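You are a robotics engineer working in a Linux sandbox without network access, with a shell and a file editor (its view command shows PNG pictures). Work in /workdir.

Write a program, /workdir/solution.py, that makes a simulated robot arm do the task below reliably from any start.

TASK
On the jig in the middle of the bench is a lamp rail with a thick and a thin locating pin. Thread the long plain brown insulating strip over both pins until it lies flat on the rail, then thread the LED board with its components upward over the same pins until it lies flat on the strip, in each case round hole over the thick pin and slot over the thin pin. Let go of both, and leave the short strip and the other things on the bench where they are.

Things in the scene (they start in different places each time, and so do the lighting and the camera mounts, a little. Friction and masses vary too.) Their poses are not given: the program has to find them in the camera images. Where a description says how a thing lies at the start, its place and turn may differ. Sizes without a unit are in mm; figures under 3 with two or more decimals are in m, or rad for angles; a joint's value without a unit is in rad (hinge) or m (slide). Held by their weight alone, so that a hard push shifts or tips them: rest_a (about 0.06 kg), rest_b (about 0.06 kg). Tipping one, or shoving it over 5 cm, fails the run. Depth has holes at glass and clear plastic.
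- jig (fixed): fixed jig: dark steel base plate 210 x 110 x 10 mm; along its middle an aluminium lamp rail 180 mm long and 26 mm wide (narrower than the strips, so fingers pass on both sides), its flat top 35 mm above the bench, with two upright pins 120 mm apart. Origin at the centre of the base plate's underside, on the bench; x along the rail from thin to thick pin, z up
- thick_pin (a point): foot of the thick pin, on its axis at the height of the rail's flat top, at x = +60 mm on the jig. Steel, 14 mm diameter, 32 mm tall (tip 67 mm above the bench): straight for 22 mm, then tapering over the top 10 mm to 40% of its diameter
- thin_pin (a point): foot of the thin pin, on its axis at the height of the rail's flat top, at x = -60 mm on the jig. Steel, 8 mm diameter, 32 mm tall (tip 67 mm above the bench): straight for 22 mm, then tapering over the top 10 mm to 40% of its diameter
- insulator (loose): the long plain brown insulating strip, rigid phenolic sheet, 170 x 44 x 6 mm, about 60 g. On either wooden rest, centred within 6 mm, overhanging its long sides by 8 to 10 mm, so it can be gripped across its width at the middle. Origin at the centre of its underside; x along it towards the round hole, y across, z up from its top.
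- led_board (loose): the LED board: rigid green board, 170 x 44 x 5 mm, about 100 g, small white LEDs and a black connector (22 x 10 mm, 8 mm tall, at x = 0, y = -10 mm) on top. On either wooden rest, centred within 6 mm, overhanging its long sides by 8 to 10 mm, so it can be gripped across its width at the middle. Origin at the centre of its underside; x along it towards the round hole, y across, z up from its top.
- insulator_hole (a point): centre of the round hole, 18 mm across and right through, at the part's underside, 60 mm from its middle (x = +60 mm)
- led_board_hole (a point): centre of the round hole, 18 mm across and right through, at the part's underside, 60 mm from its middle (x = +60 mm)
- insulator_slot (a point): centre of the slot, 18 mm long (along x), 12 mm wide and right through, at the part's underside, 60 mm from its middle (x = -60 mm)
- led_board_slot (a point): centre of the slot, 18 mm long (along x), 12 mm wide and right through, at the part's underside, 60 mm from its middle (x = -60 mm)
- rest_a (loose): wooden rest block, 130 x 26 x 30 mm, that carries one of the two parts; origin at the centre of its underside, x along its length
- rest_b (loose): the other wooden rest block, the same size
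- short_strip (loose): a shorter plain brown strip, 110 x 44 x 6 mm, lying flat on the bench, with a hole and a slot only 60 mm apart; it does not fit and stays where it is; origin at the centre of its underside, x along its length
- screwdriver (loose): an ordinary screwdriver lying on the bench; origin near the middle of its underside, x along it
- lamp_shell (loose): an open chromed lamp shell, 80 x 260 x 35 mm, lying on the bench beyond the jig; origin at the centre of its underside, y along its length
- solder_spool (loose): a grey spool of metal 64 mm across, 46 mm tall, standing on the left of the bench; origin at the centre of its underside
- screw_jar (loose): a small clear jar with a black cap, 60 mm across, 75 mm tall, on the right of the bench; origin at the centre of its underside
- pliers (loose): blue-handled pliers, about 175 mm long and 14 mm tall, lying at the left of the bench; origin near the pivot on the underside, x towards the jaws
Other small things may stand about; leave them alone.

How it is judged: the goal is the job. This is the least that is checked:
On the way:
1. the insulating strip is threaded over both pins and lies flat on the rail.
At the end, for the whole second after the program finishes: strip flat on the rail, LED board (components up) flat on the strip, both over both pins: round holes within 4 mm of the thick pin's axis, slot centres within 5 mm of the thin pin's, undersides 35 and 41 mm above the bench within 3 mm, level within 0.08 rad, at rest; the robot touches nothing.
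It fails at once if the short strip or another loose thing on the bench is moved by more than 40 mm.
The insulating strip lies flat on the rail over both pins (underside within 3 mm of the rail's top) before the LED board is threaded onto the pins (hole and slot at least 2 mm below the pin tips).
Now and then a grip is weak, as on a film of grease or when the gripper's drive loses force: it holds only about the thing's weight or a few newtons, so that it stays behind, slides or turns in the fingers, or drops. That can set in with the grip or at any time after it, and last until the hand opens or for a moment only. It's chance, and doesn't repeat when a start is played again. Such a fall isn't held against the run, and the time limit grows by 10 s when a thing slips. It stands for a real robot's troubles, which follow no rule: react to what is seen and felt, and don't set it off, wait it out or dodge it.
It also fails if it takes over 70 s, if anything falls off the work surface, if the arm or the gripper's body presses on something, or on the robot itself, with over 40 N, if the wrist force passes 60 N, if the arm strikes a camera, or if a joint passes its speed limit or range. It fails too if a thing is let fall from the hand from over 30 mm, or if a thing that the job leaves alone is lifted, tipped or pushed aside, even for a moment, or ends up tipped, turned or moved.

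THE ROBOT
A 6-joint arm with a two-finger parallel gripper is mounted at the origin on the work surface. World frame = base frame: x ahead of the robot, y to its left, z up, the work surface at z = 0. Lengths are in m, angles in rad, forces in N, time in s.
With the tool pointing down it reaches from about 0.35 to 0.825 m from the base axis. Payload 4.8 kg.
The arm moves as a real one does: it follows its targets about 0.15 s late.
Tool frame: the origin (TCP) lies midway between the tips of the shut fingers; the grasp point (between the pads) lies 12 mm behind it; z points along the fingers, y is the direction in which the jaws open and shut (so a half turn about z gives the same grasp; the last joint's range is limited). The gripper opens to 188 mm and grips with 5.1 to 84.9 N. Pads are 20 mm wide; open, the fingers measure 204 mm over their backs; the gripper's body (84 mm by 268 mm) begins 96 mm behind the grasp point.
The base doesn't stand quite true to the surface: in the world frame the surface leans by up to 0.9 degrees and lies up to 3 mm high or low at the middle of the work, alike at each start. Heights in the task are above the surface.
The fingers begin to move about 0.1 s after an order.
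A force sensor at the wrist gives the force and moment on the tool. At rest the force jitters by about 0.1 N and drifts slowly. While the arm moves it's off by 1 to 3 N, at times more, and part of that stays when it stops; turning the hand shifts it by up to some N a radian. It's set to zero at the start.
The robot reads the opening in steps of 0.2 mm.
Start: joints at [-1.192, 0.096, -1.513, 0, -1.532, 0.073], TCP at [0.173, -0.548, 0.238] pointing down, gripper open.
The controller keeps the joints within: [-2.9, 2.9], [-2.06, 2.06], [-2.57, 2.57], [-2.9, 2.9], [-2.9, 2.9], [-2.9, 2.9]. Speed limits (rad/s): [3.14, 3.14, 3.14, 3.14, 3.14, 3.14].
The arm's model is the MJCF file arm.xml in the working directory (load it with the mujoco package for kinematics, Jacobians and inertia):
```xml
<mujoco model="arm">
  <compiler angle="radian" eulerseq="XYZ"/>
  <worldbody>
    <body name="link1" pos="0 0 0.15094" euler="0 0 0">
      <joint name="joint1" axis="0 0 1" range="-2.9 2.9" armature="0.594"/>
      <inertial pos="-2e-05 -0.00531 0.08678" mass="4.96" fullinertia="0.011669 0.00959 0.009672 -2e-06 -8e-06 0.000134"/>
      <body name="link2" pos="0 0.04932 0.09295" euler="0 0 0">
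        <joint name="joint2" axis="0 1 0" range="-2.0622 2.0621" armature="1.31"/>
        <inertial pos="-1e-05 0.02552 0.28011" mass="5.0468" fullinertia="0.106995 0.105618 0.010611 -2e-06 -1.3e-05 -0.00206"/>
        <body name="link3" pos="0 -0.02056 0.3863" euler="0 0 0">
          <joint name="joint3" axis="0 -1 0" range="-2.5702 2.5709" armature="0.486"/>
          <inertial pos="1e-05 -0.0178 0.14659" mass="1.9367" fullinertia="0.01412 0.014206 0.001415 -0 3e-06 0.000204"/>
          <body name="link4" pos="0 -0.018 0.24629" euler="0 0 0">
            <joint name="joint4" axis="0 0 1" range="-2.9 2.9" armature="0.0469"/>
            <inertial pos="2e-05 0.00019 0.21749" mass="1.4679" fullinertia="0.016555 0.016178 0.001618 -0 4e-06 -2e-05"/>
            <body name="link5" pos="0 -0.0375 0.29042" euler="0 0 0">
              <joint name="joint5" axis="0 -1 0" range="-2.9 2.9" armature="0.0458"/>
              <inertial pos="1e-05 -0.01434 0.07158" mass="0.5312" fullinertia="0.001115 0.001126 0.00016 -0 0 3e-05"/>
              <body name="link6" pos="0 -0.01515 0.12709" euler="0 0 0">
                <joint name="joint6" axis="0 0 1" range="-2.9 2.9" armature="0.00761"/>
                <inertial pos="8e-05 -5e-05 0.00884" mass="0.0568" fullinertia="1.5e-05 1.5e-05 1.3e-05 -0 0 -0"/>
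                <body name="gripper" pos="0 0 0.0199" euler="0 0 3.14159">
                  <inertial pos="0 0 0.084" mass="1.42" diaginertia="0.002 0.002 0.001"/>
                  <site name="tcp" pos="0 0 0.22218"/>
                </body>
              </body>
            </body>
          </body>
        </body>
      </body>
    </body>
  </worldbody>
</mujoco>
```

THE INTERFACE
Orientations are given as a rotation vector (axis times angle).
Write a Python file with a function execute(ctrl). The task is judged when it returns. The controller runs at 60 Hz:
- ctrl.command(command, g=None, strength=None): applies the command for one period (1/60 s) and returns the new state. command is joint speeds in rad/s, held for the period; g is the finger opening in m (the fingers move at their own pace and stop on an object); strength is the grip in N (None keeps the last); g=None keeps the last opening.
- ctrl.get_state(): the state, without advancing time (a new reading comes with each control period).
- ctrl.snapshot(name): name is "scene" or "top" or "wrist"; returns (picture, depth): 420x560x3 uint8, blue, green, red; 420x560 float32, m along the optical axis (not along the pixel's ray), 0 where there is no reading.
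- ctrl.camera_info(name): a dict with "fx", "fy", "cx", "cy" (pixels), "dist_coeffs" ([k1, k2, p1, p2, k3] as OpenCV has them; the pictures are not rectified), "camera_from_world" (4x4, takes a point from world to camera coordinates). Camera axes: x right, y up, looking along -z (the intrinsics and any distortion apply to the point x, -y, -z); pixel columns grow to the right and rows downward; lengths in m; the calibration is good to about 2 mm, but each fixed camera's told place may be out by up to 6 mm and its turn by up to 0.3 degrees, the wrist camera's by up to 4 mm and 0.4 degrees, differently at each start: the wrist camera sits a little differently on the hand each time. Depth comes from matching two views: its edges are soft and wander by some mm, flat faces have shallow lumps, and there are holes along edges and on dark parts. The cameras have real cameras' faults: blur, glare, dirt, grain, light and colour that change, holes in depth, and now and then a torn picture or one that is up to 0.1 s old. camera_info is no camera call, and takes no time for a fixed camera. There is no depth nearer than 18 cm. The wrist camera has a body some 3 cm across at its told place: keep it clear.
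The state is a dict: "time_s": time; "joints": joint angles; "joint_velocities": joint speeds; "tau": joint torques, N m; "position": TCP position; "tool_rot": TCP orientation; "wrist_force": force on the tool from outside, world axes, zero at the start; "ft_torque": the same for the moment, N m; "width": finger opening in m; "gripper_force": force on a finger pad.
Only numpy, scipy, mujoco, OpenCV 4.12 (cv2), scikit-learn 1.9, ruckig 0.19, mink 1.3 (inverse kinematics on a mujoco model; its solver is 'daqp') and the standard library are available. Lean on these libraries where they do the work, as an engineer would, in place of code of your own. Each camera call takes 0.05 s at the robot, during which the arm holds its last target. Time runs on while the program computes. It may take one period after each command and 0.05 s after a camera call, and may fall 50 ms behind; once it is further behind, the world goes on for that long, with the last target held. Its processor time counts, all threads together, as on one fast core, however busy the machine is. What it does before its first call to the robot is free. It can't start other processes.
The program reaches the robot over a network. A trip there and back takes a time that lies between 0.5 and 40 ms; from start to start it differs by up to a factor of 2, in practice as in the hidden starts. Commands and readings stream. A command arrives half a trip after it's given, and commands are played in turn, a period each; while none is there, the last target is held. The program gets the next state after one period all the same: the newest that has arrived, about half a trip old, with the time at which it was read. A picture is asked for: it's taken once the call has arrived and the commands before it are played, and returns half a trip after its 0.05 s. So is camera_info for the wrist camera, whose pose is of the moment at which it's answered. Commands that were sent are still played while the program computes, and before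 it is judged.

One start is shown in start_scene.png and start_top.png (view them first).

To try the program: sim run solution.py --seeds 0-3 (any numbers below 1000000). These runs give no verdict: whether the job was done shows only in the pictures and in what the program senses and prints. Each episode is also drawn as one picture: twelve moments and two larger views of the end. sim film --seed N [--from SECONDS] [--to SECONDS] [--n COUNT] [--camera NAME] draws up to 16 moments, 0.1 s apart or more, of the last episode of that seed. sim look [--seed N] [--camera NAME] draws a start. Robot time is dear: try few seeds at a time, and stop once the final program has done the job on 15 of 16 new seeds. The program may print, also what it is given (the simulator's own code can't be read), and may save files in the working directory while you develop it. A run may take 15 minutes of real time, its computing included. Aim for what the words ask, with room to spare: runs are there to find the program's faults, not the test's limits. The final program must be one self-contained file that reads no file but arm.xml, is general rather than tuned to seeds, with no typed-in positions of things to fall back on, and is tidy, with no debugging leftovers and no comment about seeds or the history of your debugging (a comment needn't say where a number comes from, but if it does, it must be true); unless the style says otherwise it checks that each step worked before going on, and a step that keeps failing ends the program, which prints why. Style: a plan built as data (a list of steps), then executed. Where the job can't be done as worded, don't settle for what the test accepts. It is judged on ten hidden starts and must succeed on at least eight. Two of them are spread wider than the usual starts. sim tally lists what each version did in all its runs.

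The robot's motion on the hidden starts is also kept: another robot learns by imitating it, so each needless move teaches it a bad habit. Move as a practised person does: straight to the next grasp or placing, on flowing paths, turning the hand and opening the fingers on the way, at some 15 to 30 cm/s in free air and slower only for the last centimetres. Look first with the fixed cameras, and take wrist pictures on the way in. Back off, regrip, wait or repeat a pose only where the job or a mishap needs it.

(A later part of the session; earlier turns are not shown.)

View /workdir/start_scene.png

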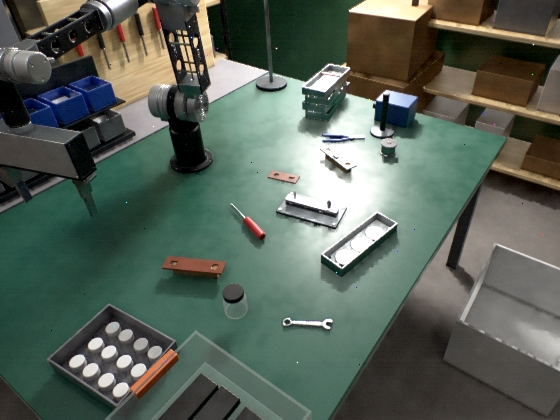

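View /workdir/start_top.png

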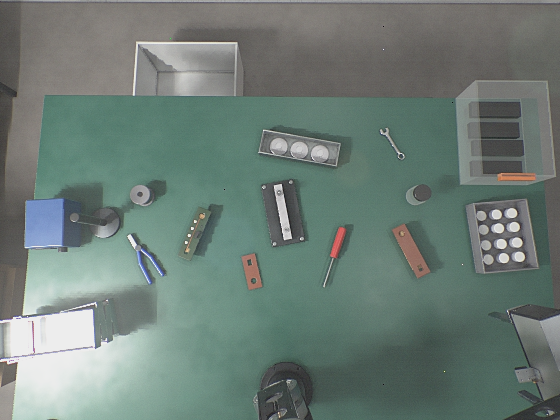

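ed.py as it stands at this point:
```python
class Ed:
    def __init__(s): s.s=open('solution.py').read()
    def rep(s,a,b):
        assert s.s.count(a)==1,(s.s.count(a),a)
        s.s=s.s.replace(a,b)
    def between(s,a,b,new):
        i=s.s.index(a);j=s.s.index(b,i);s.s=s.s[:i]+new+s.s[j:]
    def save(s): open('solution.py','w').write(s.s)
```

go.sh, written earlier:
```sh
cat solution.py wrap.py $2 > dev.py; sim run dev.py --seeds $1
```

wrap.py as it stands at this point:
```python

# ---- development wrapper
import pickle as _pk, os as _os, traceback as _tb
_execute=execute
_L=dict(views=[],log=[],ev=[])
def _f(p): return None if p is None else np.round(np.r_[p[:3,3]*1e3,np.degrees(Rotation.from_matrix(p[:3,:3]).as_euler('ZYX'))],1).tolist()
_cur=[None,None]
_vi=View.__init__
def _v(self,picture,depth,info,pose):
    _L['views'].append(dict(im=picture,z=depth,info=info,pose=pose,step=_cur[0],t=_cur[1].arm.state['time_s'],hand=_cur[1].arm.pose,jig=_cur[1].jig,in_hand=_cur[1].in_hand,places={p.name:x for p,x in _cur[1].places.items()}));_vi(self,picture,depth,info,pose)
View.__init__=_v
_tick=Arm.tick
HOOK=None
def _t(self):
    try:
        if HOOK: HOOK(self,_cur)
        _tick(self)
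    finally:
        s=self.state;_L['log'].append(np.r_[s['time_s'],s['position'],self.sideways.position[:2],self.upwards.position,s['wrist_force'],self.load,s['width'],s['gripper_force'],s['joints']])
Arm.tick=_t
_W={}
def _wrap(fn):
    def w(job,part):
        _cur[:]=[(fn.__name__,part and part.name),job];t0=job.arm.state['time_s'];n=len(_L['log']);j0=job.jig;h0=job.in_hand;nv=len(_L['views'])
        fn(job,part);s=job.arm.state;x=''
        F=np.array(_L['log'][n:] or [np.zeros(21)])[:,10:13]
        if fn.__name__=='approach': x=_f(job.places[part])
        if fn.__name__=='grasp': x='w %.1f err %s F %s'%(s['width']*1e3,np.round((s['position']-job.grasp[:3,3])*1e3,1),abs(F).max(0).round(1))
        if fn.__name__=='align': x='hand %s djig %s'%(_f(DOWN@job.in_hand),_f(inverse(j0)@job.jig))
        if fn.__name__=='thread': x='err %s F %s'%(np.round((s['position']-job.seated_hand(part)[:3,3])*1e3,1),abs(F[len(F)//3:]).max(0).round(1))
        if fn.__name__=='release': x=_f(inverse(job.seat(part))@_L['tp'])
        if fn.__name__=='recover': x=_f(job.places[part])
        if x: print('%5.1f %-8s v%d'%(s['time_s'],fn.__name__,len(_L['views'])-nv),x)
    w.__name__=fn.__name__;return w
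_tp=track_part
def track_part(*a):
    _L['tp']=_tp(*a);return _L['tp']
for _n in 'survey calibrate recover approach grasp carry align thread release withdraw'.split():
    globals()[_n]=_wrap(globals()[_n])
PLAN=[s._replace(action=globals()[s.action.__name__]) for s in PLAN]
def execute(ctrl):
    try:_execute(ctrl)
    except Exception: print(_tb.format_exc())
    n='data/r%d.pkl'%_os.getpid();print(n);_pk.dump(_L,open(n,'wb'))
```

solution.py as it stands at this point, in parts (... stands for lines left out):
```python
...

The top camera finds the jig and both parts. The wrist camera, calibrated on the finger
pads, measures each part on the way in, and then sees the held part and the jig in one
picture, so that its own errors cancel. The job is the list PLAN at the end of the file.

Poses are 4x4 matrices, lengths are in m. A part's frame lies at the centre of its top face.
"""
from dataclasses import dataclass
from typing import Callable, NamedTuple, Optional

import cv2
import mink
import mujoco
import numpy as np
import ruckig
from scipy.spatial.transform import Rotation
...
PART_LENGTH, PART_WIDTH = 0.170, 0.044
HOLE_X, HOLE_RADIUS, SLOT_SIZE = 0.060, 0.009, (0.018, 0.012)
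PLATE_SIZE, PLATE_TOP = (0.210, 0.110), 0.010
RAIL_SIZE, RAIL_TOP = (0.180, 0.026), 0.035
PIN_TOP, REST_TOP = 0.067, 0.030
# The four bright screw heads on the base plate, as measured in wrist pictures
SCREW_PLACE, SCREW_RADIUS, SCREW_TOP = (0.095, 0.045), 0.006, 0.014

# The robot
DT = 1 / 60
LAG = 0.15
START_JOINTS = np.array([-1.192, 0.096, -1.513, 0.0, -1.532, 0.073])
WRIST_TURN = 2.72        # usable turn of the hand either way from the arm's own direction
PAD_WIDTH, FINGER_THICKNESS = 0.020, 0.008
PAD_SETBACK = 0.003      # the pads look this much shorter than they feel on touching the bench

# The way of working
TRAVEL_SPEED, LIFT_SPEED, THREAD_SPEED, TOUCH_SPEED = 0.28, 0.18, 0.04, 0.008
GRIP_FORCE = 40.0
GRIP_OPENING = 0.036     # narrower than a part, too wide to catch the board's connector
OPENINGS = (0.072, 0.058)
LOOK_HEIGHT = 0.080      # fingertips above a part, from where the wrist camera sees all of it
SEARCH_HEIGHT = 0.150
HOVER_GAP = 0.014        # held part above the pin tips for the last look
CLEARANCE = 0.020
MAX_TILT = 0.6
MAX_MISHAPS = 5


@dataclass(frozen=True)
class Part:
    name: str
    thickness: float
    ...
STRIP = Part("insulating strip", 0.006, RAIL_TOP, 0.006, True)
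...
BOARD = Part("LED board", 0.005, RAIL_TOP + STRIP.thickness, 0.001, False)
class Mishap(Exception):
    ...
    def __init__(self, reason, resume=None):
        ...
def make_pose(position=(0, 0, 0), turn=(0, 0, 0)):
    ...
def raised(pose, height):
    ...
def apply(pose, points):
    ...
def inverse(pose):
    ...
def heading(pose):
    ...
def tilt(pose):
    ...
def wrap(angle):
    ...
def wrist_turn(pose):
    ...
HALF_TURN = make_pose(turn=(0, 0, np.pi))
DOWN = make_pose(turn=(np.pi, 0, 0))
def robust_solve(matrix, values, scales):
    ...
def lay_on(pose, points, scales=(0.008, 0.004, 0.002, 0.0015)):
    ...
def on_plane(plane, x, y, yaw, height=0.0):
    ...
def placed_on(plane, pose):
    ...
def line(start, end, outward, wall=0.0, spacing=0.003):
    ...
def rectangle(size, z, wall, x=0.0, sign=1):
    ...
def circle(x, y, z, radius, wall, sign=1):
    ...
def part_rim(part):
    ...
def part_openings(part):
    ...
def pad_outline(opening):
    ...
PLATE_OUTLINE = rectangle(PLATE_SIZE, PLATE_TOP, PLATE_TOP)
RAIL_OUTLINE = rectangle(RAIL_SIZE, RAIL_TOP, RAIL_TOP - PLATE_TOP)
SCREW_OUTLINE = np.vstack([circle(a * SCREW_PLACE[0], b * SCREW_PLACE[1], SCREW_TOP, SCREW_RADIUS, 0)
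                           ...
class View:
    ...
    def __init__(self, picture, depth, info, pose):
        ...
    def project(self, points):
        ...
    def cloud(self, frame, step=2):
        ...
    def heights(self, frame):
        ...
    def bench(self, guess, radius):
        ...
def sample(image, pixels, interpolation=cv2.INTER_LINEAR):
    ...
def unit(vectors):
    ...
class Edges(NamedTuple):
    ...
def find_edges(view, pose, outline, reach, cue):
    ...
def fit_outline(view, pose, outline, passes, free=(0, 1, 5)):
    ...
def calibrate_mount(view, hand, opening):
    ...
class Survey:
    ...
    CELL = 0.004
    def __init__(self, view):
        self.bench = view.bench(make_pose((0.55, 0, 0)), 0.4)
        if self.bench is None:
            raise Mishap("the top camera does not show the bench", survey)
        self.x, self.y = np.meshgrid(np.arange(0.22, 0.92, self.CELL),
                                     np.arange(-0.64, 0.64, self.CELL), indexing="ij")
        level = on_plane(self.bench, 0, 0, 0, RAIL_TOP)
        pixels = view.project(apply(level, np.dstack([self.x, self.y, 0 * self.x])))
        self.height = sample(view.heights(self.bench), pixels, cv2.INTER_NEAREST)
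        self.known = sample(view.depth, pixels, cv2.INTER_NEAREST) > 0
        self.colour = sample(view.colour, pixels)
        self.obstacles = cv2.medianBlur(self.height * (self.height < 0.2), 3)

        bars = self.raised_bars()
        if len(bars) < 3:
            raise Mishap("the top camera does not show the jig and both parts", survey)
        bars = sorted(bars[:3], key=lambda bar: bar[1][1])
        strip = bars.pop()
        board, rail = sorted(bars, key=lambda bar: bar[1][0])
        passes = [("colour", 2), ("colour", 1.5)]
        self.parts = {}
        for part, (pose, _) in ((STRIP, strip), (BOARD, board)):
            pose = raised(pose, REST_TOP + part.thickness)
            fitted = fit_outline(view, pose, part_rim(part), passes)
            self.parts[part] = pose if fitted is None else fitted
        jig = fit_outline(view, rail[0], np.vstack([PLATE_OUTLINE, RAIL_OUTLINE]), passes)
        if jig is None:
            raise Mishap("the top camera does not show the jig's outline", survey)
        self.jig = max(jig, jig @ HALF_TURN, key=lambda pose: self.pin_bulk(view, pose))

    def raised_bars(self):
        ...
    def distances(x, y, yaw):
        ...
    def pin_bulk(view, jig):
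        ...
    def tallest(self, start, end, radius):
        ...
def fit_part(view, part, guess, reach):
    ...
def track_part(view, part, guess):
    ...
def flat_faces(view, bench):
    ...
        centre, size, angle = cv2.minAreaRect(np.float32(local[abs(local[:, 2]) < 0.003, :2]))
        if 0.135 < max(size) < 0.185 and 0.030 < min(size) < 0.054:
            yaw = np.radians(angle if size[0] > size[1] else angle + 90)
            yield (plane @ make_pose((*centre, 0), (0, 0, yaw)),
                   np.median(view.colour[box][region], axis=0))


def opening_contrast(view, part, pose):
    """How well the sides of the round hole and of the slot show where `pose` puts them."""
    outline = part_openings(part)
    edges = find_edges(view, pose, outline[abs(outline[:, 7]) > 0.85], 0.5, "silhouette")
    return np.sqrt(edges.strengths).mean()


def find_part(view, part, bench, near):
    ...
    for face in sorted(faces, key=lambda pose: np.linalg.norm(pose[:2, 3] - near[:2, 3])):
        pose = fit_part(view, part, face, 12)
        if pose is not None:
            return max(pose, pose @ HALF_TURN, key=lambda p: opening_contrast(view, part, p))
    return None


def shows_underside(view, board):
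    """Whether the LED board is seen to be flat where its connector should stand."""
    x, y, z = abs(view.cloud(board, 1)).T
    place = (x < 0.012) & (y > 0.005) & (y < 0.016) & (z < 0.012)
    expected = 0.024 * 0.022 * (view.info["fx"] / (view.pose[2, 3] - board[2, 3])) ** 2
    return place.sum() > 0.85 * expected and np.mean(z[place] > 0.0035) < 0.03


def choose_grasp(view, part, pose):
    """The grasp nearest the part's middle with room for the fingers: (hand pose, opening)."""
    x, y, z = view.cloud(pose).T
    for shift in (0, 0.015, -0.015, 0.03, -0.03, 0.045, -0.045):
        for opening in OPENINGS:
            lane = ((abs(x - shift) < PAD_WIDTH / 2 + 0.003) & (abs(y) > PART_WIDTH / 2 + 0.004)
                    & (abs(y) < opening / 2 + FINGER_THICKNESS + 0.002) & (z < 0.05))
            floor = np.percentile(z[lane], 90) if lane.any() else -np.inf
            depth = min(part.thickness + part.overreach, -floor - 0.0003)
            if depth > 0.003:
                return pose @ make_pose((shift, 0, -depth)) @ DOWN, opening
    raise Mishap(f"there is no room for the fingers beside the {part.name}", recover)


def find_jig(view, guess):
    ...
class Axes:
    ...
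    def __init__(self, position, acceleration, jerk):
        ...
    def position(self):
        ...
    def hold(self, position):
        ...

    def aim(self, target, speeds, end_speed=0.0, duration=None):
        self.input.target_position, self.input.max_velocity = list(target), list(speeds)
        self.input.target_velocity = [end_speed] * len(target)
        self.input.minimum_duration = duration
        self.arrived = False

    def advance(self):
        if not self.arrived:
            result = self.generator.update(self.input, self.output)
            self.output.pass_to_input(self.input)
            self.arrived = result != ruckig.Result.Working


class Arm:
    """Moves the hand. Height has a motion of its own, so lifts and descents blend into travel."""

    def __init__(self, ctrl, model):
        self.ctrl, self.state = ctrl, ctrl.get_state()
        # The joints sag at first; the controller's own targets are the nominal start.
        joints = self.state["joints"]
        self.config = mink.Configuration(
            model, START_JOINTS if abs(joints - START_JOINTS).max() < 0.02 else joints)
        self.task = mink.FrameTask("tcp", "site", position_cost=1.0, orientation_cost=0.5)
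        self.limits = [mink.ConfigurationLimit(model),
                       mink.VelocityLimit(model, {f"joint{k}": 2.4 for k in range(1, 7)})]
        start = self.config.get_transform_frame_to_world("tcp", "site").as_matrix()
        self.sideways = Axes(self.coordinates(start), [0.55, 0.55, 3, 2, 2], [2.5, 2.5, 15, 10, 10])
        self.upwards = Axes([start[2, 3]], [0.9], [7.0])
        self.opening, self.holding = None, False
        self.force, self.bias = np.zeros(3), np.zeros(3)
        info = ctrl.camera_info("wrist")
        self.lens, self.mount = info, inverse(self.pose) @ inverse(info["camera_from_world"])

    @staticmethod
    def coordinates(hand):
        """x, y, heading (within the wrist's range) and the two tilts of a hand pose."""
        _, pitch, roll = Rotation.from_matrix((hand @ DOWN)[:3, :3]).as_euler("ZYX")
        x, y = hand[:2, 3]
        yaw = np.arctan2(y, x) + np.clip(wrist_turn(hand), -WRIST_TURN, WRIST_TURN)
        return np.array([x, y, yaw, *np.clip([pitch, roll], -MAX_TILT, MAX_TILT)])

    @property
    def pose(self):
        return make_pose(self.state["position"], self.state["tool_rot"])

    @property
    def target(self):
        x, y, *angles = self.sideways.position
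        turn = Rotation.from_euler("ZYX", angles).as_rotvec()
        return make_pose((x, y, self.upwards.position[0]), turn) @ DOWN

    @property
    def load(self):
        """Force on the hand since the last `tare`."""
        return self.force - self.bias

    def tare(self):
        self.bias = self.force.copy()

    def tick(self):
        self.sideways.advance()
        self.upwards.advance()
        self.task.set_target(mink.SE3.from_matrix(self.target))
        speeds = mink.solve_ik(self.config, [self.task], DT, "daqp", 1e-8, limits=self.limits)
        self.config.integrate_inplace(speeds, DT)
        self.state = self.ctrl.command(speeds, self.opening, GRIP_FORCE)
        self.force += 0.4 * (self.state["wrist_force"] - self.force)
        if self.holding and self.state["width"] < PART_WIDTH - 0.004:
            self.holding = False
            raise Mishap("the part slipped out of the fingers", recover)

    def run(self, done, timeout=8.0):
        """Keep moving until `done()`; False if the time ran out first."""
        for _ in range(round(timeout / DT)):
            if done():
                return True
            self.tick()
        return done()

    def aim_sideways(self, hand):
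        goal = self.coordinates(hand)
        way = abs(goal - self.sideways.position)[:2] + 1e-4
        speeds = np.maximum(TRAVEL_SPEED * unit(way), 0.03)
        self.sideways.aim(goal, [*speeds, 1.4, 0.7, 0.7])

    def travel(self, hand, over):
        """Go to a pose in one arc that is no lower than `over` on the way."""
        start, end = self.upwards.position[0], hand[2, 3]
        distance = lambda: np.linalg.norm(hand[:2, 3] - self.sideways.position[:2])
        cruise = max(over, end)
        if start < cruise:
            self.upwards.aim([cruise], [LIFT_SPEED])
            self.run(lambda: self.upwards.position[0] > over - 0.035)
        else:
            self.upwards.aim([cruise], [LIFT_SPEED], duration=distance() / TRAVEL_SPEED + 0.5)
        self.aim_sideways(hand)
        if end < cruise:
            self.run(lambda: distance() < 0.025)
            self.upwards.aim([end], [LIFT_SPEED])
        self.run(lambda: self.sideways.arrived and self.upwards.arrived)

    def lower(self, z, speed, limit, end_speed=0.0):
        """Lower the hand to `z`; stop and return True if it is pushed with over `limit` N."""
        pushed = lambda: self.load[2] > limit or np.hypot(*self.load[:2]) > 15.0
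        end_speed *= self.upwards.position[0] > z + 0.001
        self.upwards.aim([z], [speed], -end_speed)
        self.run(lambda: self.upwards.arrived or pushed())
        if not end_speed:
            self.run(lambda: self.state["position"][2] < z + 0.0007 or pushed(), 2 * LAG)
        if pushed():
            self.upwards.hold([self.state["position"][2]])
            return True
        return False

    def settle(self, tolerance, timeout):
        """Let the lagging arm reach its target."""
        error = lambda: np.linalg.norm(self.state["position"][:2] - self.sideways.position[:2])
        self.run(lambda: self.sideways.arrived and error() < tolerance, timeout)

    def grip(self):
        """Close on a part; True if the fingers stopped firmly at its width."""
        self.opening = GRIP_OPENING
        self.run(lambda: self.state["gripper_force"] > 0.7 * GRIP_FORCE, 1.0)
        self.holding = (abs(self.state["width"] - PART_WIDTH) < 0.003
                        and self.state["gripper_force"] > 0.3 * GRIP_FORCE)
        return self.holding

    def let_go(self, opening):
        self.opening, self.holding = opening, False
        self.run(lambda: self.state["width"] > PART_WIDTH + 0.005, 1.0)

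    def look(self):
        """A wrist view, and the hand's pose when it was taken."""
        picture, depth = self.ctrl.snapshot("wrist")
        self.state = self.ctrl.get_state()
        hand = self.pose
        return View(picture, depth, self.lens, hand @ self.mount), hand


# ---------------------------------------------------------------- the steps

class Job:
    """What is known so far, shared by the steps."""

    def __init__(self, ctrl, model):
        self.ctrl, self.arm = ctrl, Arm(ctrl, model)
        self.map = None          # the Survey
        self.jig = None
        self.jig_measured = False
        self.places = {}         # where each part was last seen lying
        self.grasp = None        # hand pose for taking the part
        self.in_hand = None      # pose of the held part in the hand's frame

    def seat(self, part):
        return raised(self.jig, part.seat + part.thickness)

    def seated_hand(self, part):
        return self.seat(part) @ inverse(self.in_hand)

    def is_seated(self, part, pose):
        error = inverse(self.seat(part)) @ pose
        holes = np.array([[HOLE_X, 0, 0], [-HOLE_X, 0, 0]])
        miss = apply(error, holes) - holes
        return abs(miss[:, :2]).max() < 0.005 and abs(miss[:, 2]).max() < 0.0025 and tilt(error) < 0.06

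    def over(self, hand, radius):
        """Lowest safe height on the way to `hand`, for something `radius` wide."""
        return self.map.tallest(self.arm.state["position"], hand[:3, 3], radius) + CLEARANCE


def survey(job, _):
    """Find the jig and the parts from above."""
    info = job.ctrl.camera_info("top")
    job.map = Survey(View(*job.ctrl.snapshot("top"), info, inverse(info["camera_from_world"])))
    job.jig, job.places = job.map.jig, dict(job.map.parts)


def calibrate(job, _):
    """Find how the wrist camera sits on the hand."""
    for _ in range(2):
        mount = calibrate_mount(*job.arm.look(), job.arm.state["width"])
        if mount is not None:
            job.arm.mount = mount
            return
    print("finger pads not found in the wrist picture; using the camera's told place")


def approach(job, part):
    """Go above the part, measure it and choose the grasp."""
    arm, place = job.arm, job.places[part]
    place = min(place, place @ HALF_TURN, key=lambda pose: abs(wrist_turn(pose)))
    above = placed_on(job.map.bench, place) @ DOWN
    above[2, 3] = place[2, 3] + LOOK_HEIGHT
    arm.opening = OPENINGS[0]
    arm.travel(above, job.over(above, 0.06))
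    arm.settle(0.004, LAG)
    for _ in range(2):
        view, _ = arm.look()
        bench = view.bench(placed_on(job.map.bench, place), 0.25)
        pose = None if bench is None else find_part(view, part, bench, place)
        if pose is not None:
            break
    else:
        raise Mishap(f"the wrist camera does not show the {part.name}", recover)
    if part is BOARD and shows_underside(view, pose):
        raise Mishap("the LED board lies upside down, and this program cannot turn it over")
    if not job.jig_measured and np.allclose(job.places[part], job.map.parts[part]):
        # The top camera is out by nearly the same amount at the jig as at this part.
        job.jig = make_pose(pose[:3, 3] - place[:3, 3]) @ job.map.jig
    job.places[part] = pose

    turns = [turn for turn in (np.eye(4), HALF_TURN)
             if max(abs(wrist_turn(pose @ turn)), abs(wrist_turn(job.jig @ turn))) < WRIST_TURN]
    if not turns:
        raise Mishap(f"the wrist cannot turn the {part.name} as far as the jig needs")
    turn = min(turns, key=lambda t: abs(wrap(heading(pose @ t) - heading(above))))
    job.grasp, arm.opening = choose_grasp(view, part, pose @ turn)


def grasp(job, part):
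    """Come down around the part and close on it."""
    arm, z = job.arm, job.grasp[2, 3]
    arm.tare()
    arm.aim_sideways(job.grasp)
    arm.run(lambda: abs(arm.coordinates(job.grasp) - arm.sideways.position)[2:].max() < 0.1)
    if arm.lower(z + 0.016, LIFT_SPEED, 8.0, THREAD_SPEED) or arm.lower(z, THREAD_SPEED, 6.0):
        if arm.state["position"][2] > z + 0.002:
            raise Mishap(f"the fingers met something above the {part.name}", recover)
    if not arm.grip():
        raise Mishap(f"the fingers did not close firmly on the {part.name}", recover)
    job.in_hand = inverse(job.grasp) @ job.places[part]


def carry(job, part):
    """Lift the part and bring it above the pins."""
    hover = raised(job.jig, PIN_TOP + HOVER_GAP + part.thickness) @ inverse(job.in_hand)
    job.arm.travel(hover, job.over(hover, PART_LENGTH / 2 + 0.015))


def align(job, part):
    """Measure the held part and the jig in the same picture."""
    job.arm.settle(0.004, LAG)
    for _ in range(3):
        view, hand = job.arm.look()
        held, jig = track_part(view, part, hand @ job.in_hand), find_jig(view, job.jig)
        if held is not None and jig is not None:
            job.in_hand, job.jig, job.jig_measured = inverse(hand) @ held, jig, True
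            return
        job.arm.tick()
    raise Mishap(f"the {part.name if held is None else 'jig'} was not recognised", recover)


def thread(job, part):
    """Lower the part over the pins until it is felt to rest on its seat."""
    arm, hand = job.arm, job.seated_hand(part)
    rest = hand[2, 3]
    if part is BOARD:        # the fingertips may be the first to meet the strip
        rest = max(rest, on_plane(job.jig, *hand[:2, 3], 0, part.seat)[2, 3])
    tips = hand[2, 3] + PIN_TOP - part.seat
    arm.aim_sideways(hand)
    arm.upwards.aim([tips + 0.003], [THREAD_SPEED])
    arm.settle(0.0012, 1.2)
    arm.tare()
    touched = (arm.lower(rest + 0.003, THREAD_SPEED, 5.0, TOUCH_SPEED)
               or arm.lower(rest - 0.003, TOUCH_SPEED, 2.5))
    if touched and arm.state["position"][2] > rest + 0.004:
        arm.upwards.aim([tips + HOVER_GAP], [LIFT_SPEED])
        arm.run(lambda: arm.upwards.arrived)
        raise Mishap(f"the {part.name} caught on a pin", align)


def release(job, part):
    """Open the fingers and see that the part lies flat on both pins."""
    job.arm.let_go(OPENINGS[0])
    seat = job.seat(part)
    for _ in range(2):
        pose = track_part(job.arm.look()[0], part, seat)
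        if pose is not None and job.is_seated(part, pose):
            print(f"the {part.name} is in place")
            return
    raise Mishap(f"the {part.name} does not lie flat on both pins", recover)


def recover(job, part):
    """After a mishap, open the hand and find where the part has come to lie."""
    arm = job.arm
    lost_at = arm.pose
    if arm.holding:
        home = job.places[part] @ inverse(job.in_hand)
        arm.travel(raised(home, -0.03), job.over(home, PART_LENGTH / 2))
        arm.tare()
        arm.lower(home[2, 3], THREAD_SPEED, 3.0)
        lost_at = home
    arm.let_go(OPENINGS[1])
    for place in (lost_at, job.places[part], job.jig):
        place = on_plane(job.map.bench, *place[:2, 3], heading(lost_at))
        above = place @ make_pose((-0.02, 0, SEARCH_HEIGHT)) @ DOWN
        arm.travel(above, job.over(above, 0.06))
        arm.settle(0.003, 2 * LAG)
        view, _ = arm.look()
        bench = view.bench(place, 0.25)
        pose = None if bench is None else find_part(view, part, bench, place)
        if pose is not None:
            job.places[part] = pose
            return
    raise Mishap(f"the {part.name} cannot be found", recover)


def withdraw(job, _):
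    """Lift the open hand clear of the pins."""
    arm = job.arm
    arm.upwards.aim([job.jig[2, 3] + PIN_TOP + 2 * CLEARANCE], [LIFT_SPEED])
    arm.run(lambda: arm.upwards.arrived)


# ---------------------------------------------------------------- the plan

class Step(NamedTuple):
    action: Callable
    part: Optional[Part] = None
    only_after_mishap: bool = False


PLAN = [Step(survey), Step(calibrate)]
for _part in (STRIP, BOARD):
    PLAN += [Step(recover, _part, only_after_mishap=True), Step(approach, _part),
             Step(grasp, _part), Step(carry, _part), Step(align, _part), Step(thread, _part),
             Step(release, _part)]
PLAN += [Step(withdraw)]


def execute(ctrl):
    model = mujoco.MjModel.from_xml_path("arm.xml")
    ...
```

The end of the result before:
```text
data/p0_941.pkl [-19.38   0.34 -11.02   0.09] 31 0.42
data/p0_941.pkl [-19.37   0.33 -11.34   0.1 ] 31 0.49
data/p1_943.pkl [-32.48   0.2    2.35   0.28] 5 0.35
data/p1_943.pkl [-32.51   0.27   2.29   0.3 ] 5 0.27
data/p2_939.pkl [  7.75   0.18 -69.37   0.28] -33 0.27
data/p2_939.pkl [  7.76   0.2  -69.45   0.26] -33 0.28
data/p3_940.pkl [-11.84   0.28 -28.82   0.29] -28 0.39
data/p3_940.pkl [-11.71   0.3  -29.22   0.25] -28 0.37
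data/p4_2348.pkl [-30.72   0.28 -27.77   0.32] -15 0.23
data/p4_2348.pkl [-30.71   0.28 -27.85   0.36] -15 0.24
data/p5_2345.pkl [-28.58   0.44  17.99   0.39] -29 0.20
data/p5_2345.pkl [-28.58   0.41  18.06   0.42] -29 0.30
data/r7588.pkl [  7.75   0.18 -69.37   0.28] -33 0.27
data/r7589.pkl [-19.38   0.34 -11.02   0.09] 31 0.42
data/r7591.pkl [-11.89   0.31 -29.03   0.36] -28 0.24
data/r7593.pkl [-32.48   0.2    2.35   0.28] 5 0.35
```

```bash
cd /workdir; python - <<'E'
from ed import Ed
e=Ed()
e.rep("from dataclasses import dataclass","from collections import deque\nfrom dataclasses import dataclass")
e.rep("LAG = 0.15\n","LAG = 0.15\nSNAPSHOT_TIME, PICTURE_AGE = 0.05, 0.1\n")
e.rep("HOVER_GAP = 0.014        # held part above the pin tips for the last look\nCLEARANCE = 0.020\n","CLEARANCE = 0.015\n")
e.rep("            self.parts[part] = pose if fitted is None else fitted\n","            self.parts[part] = hole_first(view, pose if fitted is None else fitted)\n")
e.between("def opening_contrast","def shows_underside",'''def hole_first(view, pose, expected=None):
    """`pose` or its half turn, whichever has x towards the round hole.

    Beside the slot there is material where the wider round hole is still open. Where the
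    picture leaves it in doubt, the `expected` pose decides.
    """
    def colours(end, xs, ys):
        points = np.array([[(x, y, -0.001) for x in xs for y in ys]])
        return sample(view.colour, view.project(apply(end, points)))[0]

    body = np.median(colours(pose, (-0.076, -0.06, -0.04, 0.04, 0.06, 0.076), (-0.016, 0.016)), 0)

    def evidence(end):
        xs = HOLE_X + np.linspace(-0.004, 0.004, 5)
        rim, middle = (np.linalg.norm(colours(end, xs, ys) - body, axis=1).mean()
                       for ys in ((-0.0075, 0.0075), (-0.003, 0, 0.003)))
        prior = 0 if expected is None else 0.1 * end[:2, 0] @ expected[:2, 0]
        return min(rim / (middle + 3), 1.0) + prior

    return max(pose, pose @ HALF_TURN, key=evidence)


def find_part(view, part, expected, bench):
    """Pose of a part that lies in full view, the nearest to `expected`; else None."""
    bench = view.bench(placed_on(bench, expected), 0.25)
    if bench is None:
        return None
    faces = [pose for pose, colour in flat_faces(view, bench) if (colour[1] > 130) == part.brown]
    for face in sorted(faces, key=lambda pose: np.linalg.norm(pose[:2, 3] - expected[:2, 3])):
        pose = fit_part(view, part, face, 8)
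        if pose is not None:
            return hole_first(view, pose, expected)
    return None


''')
e.rep('''beside the {part.name}", recover)''','''beside the {part.name}", search)''')
e.between("class Arm:","def survey(job",'''class Arm:
    """Moves the hand. Height has a motion of its own, so lifts and descents blend into travel."""

    def __init__(self, ctrl, model):
        self.ctrl, self.history = ctrl, deque([ctrl.get_state()], maxlen=20)
        # The joints sag at first; the controller's own targets are the nominal start.
        joints = self.state["joints"]
        self.config = mink.Configuration(
            model, START_JOINTS if abs(joints - START_JOINTS).max() < 0.02 else joints)
        self.task = mink.FrameTask("tcp", "site", position_cost=1.0, orientation_cost=0.5)
        self.limits = [mink.ConfigurationLimit(model),
                       mink.VelocityLimit(model, {f"joint{k}": 2.4 for k in range(1, 7)})]
        start = self.config.get_transform_frame_to_world("tcp", "site").as_matrix()
        self.sideways = Axes(self.coordinates(start), [0.55, 0.55, 3, 2, 2], [2.5, 2.5, 15, 10, 10])
        self.upwards = Axes([start[2, 3]], [0.9], [7.0])
        self.opening, self.holding = None, False
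        self.force, self.bias = np.zeros(3), np.zeros(3)
        self.lens = ctrl.camera_info("wrist")
        self.mount = inverse(self.lens["camera_from_world"] @ self.pose)

    @staticmethod
    def coordinates(hand):
        """x, y, heading (within the wrist's range) and the two tilts of a hand pose."""
        _, pitch, roll = Rotation.from_matrix((hand @ DOWN)[:3, :3]).as_euler("ZYX")
        x, y = hand[:2, 3]
        yaw = np.arctan2(y, x) + np.clip(wrist_turn(hand), -WRIST_TURN, WRIST_TURN)
        return np.array([x, y, yaw, *np.clip([pitch, roll], -MAX_TILT, MAX_TILT)])

    @property
    def state(self):
        return self.history[-1]

    @property
    def position(self):
        return self.state["position"]

    @property
    def pose(self):
        return make_pose(self.position, self.state["tool_rot"])

    @property
    def target(self):
        x, y, *angles = self.sideways.position
        turn = Rotation.from_euler("ZYX", angles).as_rotvec()
        return make_pose((x, y, self.upwards.position[0]), turn) @ DOWN

    @property
    def load(self):
        """Force on the hand since the last `tare`."""
        return self.force - self.bias

    @property
    def firm(self):
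        return self.state["gripper_force"] > 0.5 * GRIP_FORCE

    def tare(self):
        self.bias = self.force.copy()

    def pose_ago(self, seconds):
        time = self.state["time_s"] - seconds
        state = min(self.history, key=lambda state: abs(state["time_s"] - time))
        return make_pose(state["position"], state["tool_rot"])

    def tick(self):
        self.sideways.advance()
        self.upwards.advance()
        self.task.set_target(mink.SE3.from_matrix(self.target))
        speeds = mink.solve_ik(self.config, [self.task], DT, "daqp", 1e-8, limits=self.limits)
        self.config.integrate_inplace(speeds, DT)
        self.history.append(self.ctrl.command(speeds, self.opening, GRIP_FORCE))
        self.force += 0.4 * (self.state["wrist_force"] - self.force)
        if self.holding and self.state["width"] < PART_WIDTH - 0.004:
            self.holding = False
            raise Mishap("the part slipped out of the fingers", recover)

    def run(self, done, timeout=8.0):
        """Keep moving until `done()` or until the time is up."""
        for _ in range(round(timeout / DT)):
            if done():
                return
            self.tick()

    def brake(self):
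        self.sideways.brake()
        self.upwards.brake()

    def aim_sideways(self, hand):
        goal = self.coordinates(hand)
        way = abs(goal - self.sideways.position)[:2] + 1e-4
        self.sideways.aim(goal, [*TRAVEL_SPEED * np.maximum(unit(way), 0.4), 1.4, 0.7, 0.7])

    def gap(self, hand):
        """How far the commanded hand is from a pose: sideways, and in angle."""
        gap = self.coordinates(hand) - self.sideways.position
        return np.linalg.norm(gap[:2]), abs(gap[2:]).max()

    def rise(self, z, speed=LIFT_SPEED):
        self.upwards.aim([z], [speed])
        self.run(lambda: self.upwards.arrived)

    def travel(self, hand, over):
        """Go to a pose in one arc, rising to `over` before moving far."""
        end = hand[2, 3]
        if self.upwards.position[0] < max(over, end):
            self.upwards.aim([max(over, end)], [LIFT_SPEED])
            self.run(lambda: self.upwards.position[0] > over - CORNER)
        else:
            self.upwards.aim([max(over, end)], [LIFT_SPEED], duration=self.gap(hand)[0] / TRAVEL_SPEED)
        self.aim_sideways(hand)
        if end < over:
            self.run(lambda: self.gap(hand)[0] < CORNER)
            self.upwards.aim([end], [LIFT_SPEED])
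        self.run(lambda: self.sideways.arrived and self.upwards.arrived)

    def lower(self, z, speed, limit, end_speed=0.0):
        """Lower the hand to `z`; stop and return True if it is pushed up with over `limit` N."""
        def pushed():
            return self.load[2] > limit or np.hypot(*self.load[:2]) > 15.0

        if end_speed and self.upwards.position[0] < z + 0.001:
            return False
        self.upwards.aim([z], [speed], -end_speed)
        self.run(lambda: self.upwards.arrived or pushed())
        if not end_speed:
            self.run(lambda: self.position[2] < z + 0.001 or pushed(), 2 * LAG)
        if pushed():
            self.upwards.hold([self.position[2]])
        return pushed()

    def grip(self):
        """Close on a part; True if the fingers stopped firmly at its width."""
        self.opening = GRIP_OPENING
        self.run(lambda: self.firm, 0.8)
        self.holding = self.firm and abs(self.state["width"] - PART_WIDTH) < 0.003
        return self.holding

    def let_go(self, opening):
        self.opening, self.holding = opening, False
        self.run(lambda: self.state["width"] > PART_WIDTH + 0.005, 1.0)

    def look(self, tolerance):
        """A wrist view, and the hand's pose when it was taken.

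        A picture can be old, so the hand must first be slow enough for that to matter by
        less than `tolerance`.
        """
        self.run(lambda: np.linalg.norm(self.pose_ago(PICTURE_AGE)[:3, 3] - self.position)
                 < tolerance, 0.6)
        picture, depth = self.ctrl.snapshot("wrist")
        self.history.append(self.ctrl.get_state())
        hand = self.pose_ago(SNAPSHOT_TIME)
        return View(picture, depth, self.lens, hand @ self.mount), hand


# ---------------------------------------------------------------- the steps
# A step raises Mishap if it did not work, and may return the step with which to go on.

class Job:
    """What is known so far, shared by the steps."""

    def __init__(self, ctrl, model):
        self.ctrl, self.arm = ctrl, Arm(ctrl, model)
        self.map = None          # the Survey
        self.jig = None
        self.map_checked = False
        self.places = {}         # where each part is thought to lie
        self.grasp = None        # hand pose for taking the part
        self.in_hand = None      # pose of the held part in the hand's frame

    def seat(self, part):
        return raised(self.jig, part.seat + part.thickness)

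    def seated_hand(self, part):
        return self.seat(part) @ inverse(self.in_hand)

    def is_seated(self, part, pose, slack=0.0):
        error = inverse(self.seat(part)) @ pose
        holes = np.array([[HOLE_X, 0, 0], [-HOLE_X, 0, 0]])
        miss = abs(apply(error, holes) - holes)
        return (miss < np.array([0.004, 0.004, 0.0025]) + slack).all() and tilt(error) < 0.06

    def near_jig(self, pose, radius):
        return np.linalg.norm(pose[:2, 3] - self.jig[:2, 3]) < radius

    def over(self, hand, radius):
        """Lowest safe height on the way to `hand`, for something that reaches out by `radius`."""
        return self.map.tallest(self.arm.position, hand[:3, 3], radius) + CLEARANCE

    def facing(self, pose):
        """A part's pose or its half turn, whichever needs less turning to take and to place."""
        def turning(turn):
            ends = pose @ turn, self.jig @ turn
            take, place = (self.arm.coordinates(end @ DOWN)[2] for end in ends)
            beyond = max(max(abs(wrist_turn(end)) for end in ends) - WRIST_TURN, 0)
            return beyond, abs(take - self.arm.sideways.position[2]) + abs(place - take)

        return pose @ min(np.eye(4), HALF_TURN, key=turning)


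''')
e.rep("CLEARANCE = 0.015\n","CLEARANCE = 0.015\nCORNER = 0.030           # the size of the rounded corners between lifting and travelling\n")
e.rep('''    def advance(self):''','''    def brake(self):
        speeds = np.array(self.input.current_velocity)
        stop = self.position + speeds * np.maximum(abs(speeds) / self.input.max_acceleration, 0.15)
        self.aim(stop, abs(speeds) + 0.05)

    def advance(self):''')
e.rep("calibrate_mount(*job.arm.look(), job","calibrate_mount(*job.arm.look(0.002), job")
e.between("def approach(job","def withdraw",'''def approach(job, part):
    """Go above the part, measure it and choose the grasp."""
    arm, place = job.arm, job.places[part]
    above = placed_on(job.map.bench, job.facing(place)) @ DOWN
    above[2, 3] = place[2, 3] + LOOK_HEIGHT
    arm.opening = OPENINGS[0]
    arm.travel(above, job.over(above, 0.06))
    for _ in range(2):
        view, _ = arm.look(0.004)
        pose = find_part(view, part, place, job.map.bench)
        if pose is not None:
            break
    else:
        raise Mishap(f"the wrist camera does not show the {part.name}", search)
    if part is BOARD and shows_underside(view, pose):
        raise Mishap("the LED board lies upside down, and this program cannot turn it over")
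    if not job.map_checked:
        # The top camera is out by nearly the same amount at the jig as at this part.
        job.jig, job.map_checked = make_pose(pose[:3, 3] - place[:3, 3]) @ job.jig, True
    job.places[part] = pose
    job.grasp, arm.opening = choose_grasp(view, part, job.facing(pose))


def grasp(job, part):
    """Come down around the part and close on it."""
    arm, z = job.arm, job.grasp[2, 3]
    arm.aim_sideways(job.grasp)
    arm.run(lambda: arm.gap(job.grasp) < (0.015, 0.1) and arm.gap(job.grasp)[1] < 0.1)
    arm.tare()
    if arm.lower(z + 0.012, LIFT_SPEED, 8.0, THREAD_SPEED) or arm.lower(z, THREAD_SPEED, 6.0):
        if arm.position[2] > z + 0.002:
            raise Mishap(f"the fingers met something above the {part.name}", approach)
    if not arm.grip():
        raise Mishap(f"the fingers did not close firmly on the {part.name}", approach)
    job.in_hand = inverse(arm.pose) @ job.places[part]
    job.in_hand[1, 3] = 0.0      # the fingers centre it


def carry(job, part):
    """Lift the part and bring it above the pins."""
    arm = job.arm
    hover = raised(job.jig, PIN_TOP + CLEARANCE + part.thickness) @ inverse(job.in_hand)
    over = job.over(hover, PART_LENGTH / 2 + 0.015)
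    hover[2, 3] = max(hover[2, 3], min(over, hover[2, 3] + 0.015))
    if job.near_jig(job.places[part], 2 * HOLE_X):
        arm.rise(hover[2, 3], 2 * THREAD_SPEED)      # it may be hanging on a pin
    else:
        arm.upwards.aim([max(over, hover[2, 3])], [LIFT_SPEED])
        arm.run(lambda: arm.upwards.position[0] > over - CORNER or not arm.firm)
        if not arm.firm:
            raise Mishap(f"the grip on the {part.name} went weak", recover)
    arm.travel(hover, over)


def align(job, part):
    """Measure the held part and the jig in the same picture, and bring the holes over the pins."""
    arm = job.arm
    for _ in range(4):
        view, hand = arm.look(0.002)
        held, jig = track_part(view, part, hand @ job.in_hand), find_jig(view, job.jig)
        if held is None or jig is None:
            arm.tick()
            continue
        job.in_hand, job.jig = inverse(hand) @ held, jig
        arm.aim_sideways(job.seated_hand(part))
        distance, angle = arm.gap(job.seated_hand(part))
        if distance < 0.008 and angle < 0.05:
            return
        arm.run(lambda: arm.sideways.arrived)
    raise Mishap(f"the {part.name} could not be lined up with the jig", recover)


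def thread(job, part):
    """Lower the part over the pins until it is felt to rest on its seat."""
    arm, hand = job.arm, job.seated_hand(part)
    rest, tips = hand[2, 3], hand[2, 3] + PIN_TOP - part.seat
    if part is BOARD:        # the fingertips may be the first to meet the strip
        rest = max(rest, on_plane(job.jig, *hand[:2, 3], 0, part.seat)[2, 3])
    arm.tare()
    arm.upwards.aim([tips + 0.001], [THREAD_SPEED])
    arm.run(lambda: arm.upwards.position[0] < tips + 0.005
            and np.linalg.norm(arm.position[:2] - hand[:2, 3]) < 0.002, 1.5)
    touched = (arm.lower(rest + 0.002, THREAD_SPEED, 5.0, TOUCH_SPEED)
               or arm.lower(rest - 0.003, TOUCH_SPEED, 2.5))
    if touched and arm.position[2] > rest + 0.004:
        arm.rise(tips + CLEARANCE, 2 * THREAD_SPEED)
        raise Mishap(f"the {part.name} caught on a pin", align)


def release(job, part):
    """Open the fingers and see that the part lies flat on both pins."""
    job.arm.let_go(OPENINGS[0])
    for _ in range(3):
        pose = track_part(job.arm.look(0.002)[0], part, job.seat(part))
        if pose is not None and job.is_seated(part, pose):
            print(f"the {part.name} is in place")
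            return
    job.places[part] = job.seat(part)
    raise Mishap(f"the {part.name} does not lie flat on both pins", search)


def recover(job, part):
    """Put back a part that is still held, or work out where a lost one has fallen."""
    arm, lost = job.arm, job.arm.pose @ job.in_hand
    if arm.holding:
        home = job.places[part] @ inverse(job.in_hand)
        if arm.gap(home)[0] > 0.01:
            over = job.over(home, PART_LENGTH / 2)
            arm.travel(make_pose((0, 0, over - home[2, 3])) @ home, over)
            arm.tare()
        arm.aim_sideways(home)
        if not arm.lower(home[2, 3] + 0.008, LIFT_SPEED, 6.0, THREAD_SPEED):
            arm.lower(home[2, 3], THREAD_SPEED, 4.0)
        arm.let_go(OPENINGS[0])
        return approach
    arm.brake()
    arm.let_go(OPENINGS[1])
    if np.linalg.norm(lost[:2, 3] - job.seat(part)[:2, 3]) < 0.004:
        return release           # it has fallen down the pins
    if np.linalg.norm(lost[:2, 3] - job.places[part][:2, 3]) < 0.015:
        return approach          # it has stayed behind
    job.places[part] = lost
    return search


def search(job, part):
    """Look for the part from higher up: where it should be, then around there."""
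    arm, expected = job.arm, job.places[part]
    arm.opening = SEARCH_OPENING
    for x, y in ((0.0, 0.0), (-0.1, 0.08), (-0.1, -0.08)):
        above = placed_on(job.map.bench, job.facing(expected))
        above = above @ make_pose((x, y, SEARCH_HEIGHT)) @ DOWN
        arm.travel(above, job.over(above, 0.08))
        pose = find_part(arm.look(0.004)[0], part, expected, job.map.bench)
        if pose is not None:
            job.places[part] = pose
            return release if job.is_seated(part, pose) else approach
    raise Mishap(f"the {part.name} cannot be found", search)


''')
e.rep("arm.gap(job.grasp) < (0.015, 0.1) and arm.gap(job.grasp)[1] < 0.1","np.less(arm.gap(job.grasp), (0.015, 0.1)).all()")
e.rep("part, pose, slack=0.0):","part, pose):")
e.rep("(miss < np.array([0.004, 0.004, 0.0025]) + slack).all()","(miss < (0.004, 0.004, 0.0025)).all()")
e.rep("SEARCH_HEIGHT = 0.150\n","SEARCH_HEIGHT, SEARCH_OPENING = 0.150, 0.130\n")
e.rep('''    arm = job.arm
    arm.upwards.aim([job.jig[2, 3] + PIN_TOP + 2 * CLEARANCE], [LIFT_SPEED])
    arm.run(lambda: arm.upwards.arrived)
''','''    job.arm.rise(max(job.jig[2, 3] + PIN_TOP + 2 * CLEARANCE, job.arm.upwards.position[0]))
''')
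e.s=e.s[:e.s.index("PLAN = [Step")]+'''def fit_on_pins(part):
    return [Step(recover, part, only_after_mishap=True),
            Step(search, part, only_after_mishap=True),
            Step(approach, part),
            Step(grasp, part),
            Step(carry, part),
            Step(align, part),
            Step(thread, part),
            Step(release, part)]


PLAN = [Step(survey), Step(calibrate), *fit_on_pins(STRIP), *fit_on_pins(BOARD), Step(withdraw)]


def execute(ctrl):
    model = mujoco.MjModel.from_xml_path("arm.xml")
    cv2.cvtColor(np.zeros((1, 1, 3), np.uint8), cv2.COLOR_BGR2Lab)   # builds its tables up front
    job = Job(ctrl, model)
    index, mishaps = 0, Counter()
    while index < len(PLAN):
        action, part, _ = PLAN[index]
        try:
            resume = action(job, part)
        except Mishap as mishap:
            print(f"{job.arm.state['time_s']:.1f} s, {action.__name__}: {mishap}")
            resume = mishap.resume
            mishaps[part] += 1
            if resume is None or mishaps[part] > MAX_MISHAPS:
                print(f"giving up: {mishap}")
                return
        if resume is not None:
            index = [step[:2] for step in PLAN].index((resume, part))
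            continue
        index += 1
        while index < len(PLAN) and PLAN[index].only_after_mishap:
            index += 1
    print("done")
'''
e.rep("import deque","import Counter, deque")
e.rep("MAX_MISHAPS = 5","MAX_MISHAPS = 6          # for each part")
e.save()
E
sed -i "s/fn(job,part);s=/r=fn(job,part);s=/; s/len(_L\['views'\])-nv),x)/len(_L['views'])-nv),x)\n        return r/; s/=='recover'/=='search'/; s/calibrate recover/calibrate search recover/" wrap.py
rm data/r*.pkl; sh go.sh 0,2,6,7
```

```text
seed 0: ran (23.13 s, 0.14 s of it while the program computed)
  peaks (forces smoothed over 0.04 s; joint_speed as a share of its limit): {'wrist_N': 4.09, 'joint_speed': 0.42}
  printed:
      2.3 approach v1 [477.7, -338.1, 38.2, 7.8, 0.1, -0.4]
      3.8 grasp    v0 w 43.6 err [-0.1 -0.1 -0.1] F [0.8 1.9 1.6]
    4.0 s, carry: the grip on the insulating strip went weak
      7.2 approach v1 [477.6, -337.2, 38.2, 7.9, 0.0, -0.2]
      8.6 grasp    v0 w 43.6 err [-0.1 -0.  -0.1] F [0.7 0.8 1.2]
     10.7 align    v1 hand [0.4, -0.0, 12.4, 0.0, -0.0, -0.3] djig [-0.5, 1.4, -0.1, -0.1, 0.2, 0.2]
     12.7 thread   v0 err [-0.1 -0.   0.1] F [0.7 0.5 2.7]
    the insulating strip is in place
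     13.0 release  v2 [0.4, -0.1, 0.1, 0.2, -0.0, 0.2]
     15.3 approach v1 [621.7, 242.3, 29.4, -69.7, -0.7, 0.2]
     16.7 grasp    v0 w 43.4 err [-0.1 -0.2 -0.1] F [1.5 2.6 2. ]
     19.2 align    v1 hand [0.5, -0.1, 6.6, 0.3, 0.1, 0.3] djig [0.0, -0.1, -0.0, -0.0, 0.0, -0.0]
     21.0 thread   v0 err [-0.2 -0.1  0.5] F [0.5 0.5 2.6]
    the LED board is in place
     21.2 release  v1 [0.0, -0.1, 0.5, -0.1, 0.0, 0.5]
    done
    data/r14188.pkl
seed 2: ran (19.54 s, 0.15 s of it while the program computed)
  peaks (forces smoothed over 0.04 s; joint_speed as a share of its limit): {'wrist_N': 4.16, 'joint_speed': 0.23}
  printed:
      2.7 approach v1 [577.7, -298.4, 37.8, -12.2, -0.3, -0.8]
      4.2 grasp    v0 w 43.6 err [-0.1  0.1 -0.1] F [0.8 1.1 1.9]
      6.2 align    v1 hand [0.8, 0.3, 12.3, 0.2, -0.1, 0.2] djig [-0.5, 0.7, 0.5, -0.2, 0.2, -0.3]
      8.2 thread   v0 err [-0.2 -1.1  0. ] F [0.7 0.7 2.9]
    the insulating strip is in place
      8.4 release  v1 [0.3, -0.8, -0.1, -0.3, 0.0, 0.3]
     11.2 approach v1 [552.3, 357.6, 27.5, -29.3, -0.6, -0.5]
     12.7 grasp    v0 w 43.4 err [-0.1  0.  -0.1] F [1.3 1.8 1.8]
     15.6 align    v1 hand [0.2, 0.3, 6.3, 0.1, 0.0, 0.2] djig [0.0, -0.1, -0.0, 0.0, 0.0, 0.0]
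     17.4 thread   v0 err [-0.2  0.   0.4] F [0.6 0.6 2.6]
    the LED board is in place
     17.6 release  v1 [3.8, -0.1, 0.3, -0.1, -0.1, 0.7]
    done
    data/r14189.pkl
seed 6: ran (21.82 s, 0.14 s of it while the program computed)
  peaks (forces smoothed over 0.04 s; joint_speed as a share of its limit): {'wrist_N': 3.29, 'joint_speed': 0.27}
  printed:
      4.3 approach v1 [561.1, 269.1, 31.5, -14.1, -0.1, -0.6]
      5.7 grasp    v0 w 43.6 err [-0.3  0.4 -0.1] F [1.  1.1 2.2]
      7.8 align    v1 hand [1.1, 0.2, 12.2, -0.0, -0.1, -0.0] djig [0.4, -0.5, -0.5, -0.2, 0.3, 0.2]
      9.8 thread   v0 err [-0.1 -0.   0. ] F [0.5 0.6 2.6]
    10.2 s, release: the insulating strip does not lie flat on both pins
     11.3 search   v1 [655.3, 17.6, 40.4, -8.9, 0.0, -0.5]
    the insulating strip is in place
     11.4 release  v1 [-1.3, 0.1, -0.0, 0.0, 0.1, 0.1]
     13.6 approach v1 [555.3, -372.6, 39.9, 21.7, 0.3, 0.2]
     15.0 grasp    v0 w 43.3 err [-0.1 -0.  -0.1] F [0.6 0.8 1.7]
     17.6 align    v1 hand [0.7, 0.3, 6.3, -0.1, -0.0, -0.6] djig [-0.1, 0.1, -0.0, 0.0, 0.0, -0.0]
     19.6 thread   v0 err [-0.1 -0.3  0.5] F [0.7 0.5 2.5]
    the LED board is in place
     19.9 release  v2 [3.9, -0.4, 0.4, 0.1, 0.1, 0.2]
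    done
    data/r14191.pkl
seed 7: ran (19.2 s, 0.16 s of it while the program computed)
  peaks (forces smoothed over 0.04 s; joint_speed as a share of its limit): {'wrist_N': 3.68, 'joint_speed': 0.26}
  printed:
      2.5 approach v1 [520.5, -324.1, 38.5, 6.1, 0.2, -0.7]
      3.9 grasp    v0 w 43.6 err [-0.1 -0.1 -0.1] F [1.2 2.1 1.8]
      6.3 align    v1 hand [0.6, 0.2, 9.3, 0.5, 1.1, -0.1] djig [0.6, -0.4, -0.7, -0.2, 0.7, -0.2]
      8.2 thread   v0 err [-0.1 -0.1  0. ] F [0.6 0.8 2.5]
    8.5 s, release: the insulating strip does not lie flat on both pins
      9.6 search   v1 [649.3, 12.6, 38.9, -19.2, -0.1, -0.9]
    the insulating strip is in place
      9.7 release  v1 [-0.9, -0.5, -0.3, -0.2, 0.2, 0.3]
     11.7 approach v1 [523.3, 328.0, 28.4, -11.3, -0.1, -0.9]
     13.1 grasp    v0 w 43.4 err [-0.1 -0.  -0.1] F [1.  0.7 1.3]
     15.4 align    v1 hand [0.6, 0.1, 6.4, 0.3, 0.1, 0.6] djig [0.1, 0.0, 0.0, 0.0, 0.0, -0.0]
     17.0 thread   v0 err [-0.1  0.   0.5] F [0.9 0.8 2.8]
    the LED board is in place
     17.2 release  v1 [0.2, -0.0, 0.4, -0.1, 0.1, 0.5]
    done
    data/r14193.pkl
seed 0 drawn, picture: /workdir/pics/film_17_0.png
seed 2 drawn, picture: /workdir/pics/film_17_2.png
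seed 6 drawn, picture: /workdir/pics/film_17_6.png
seed 7 drawn, picture: /workdir/pics/film_17_7.png
4 run
```

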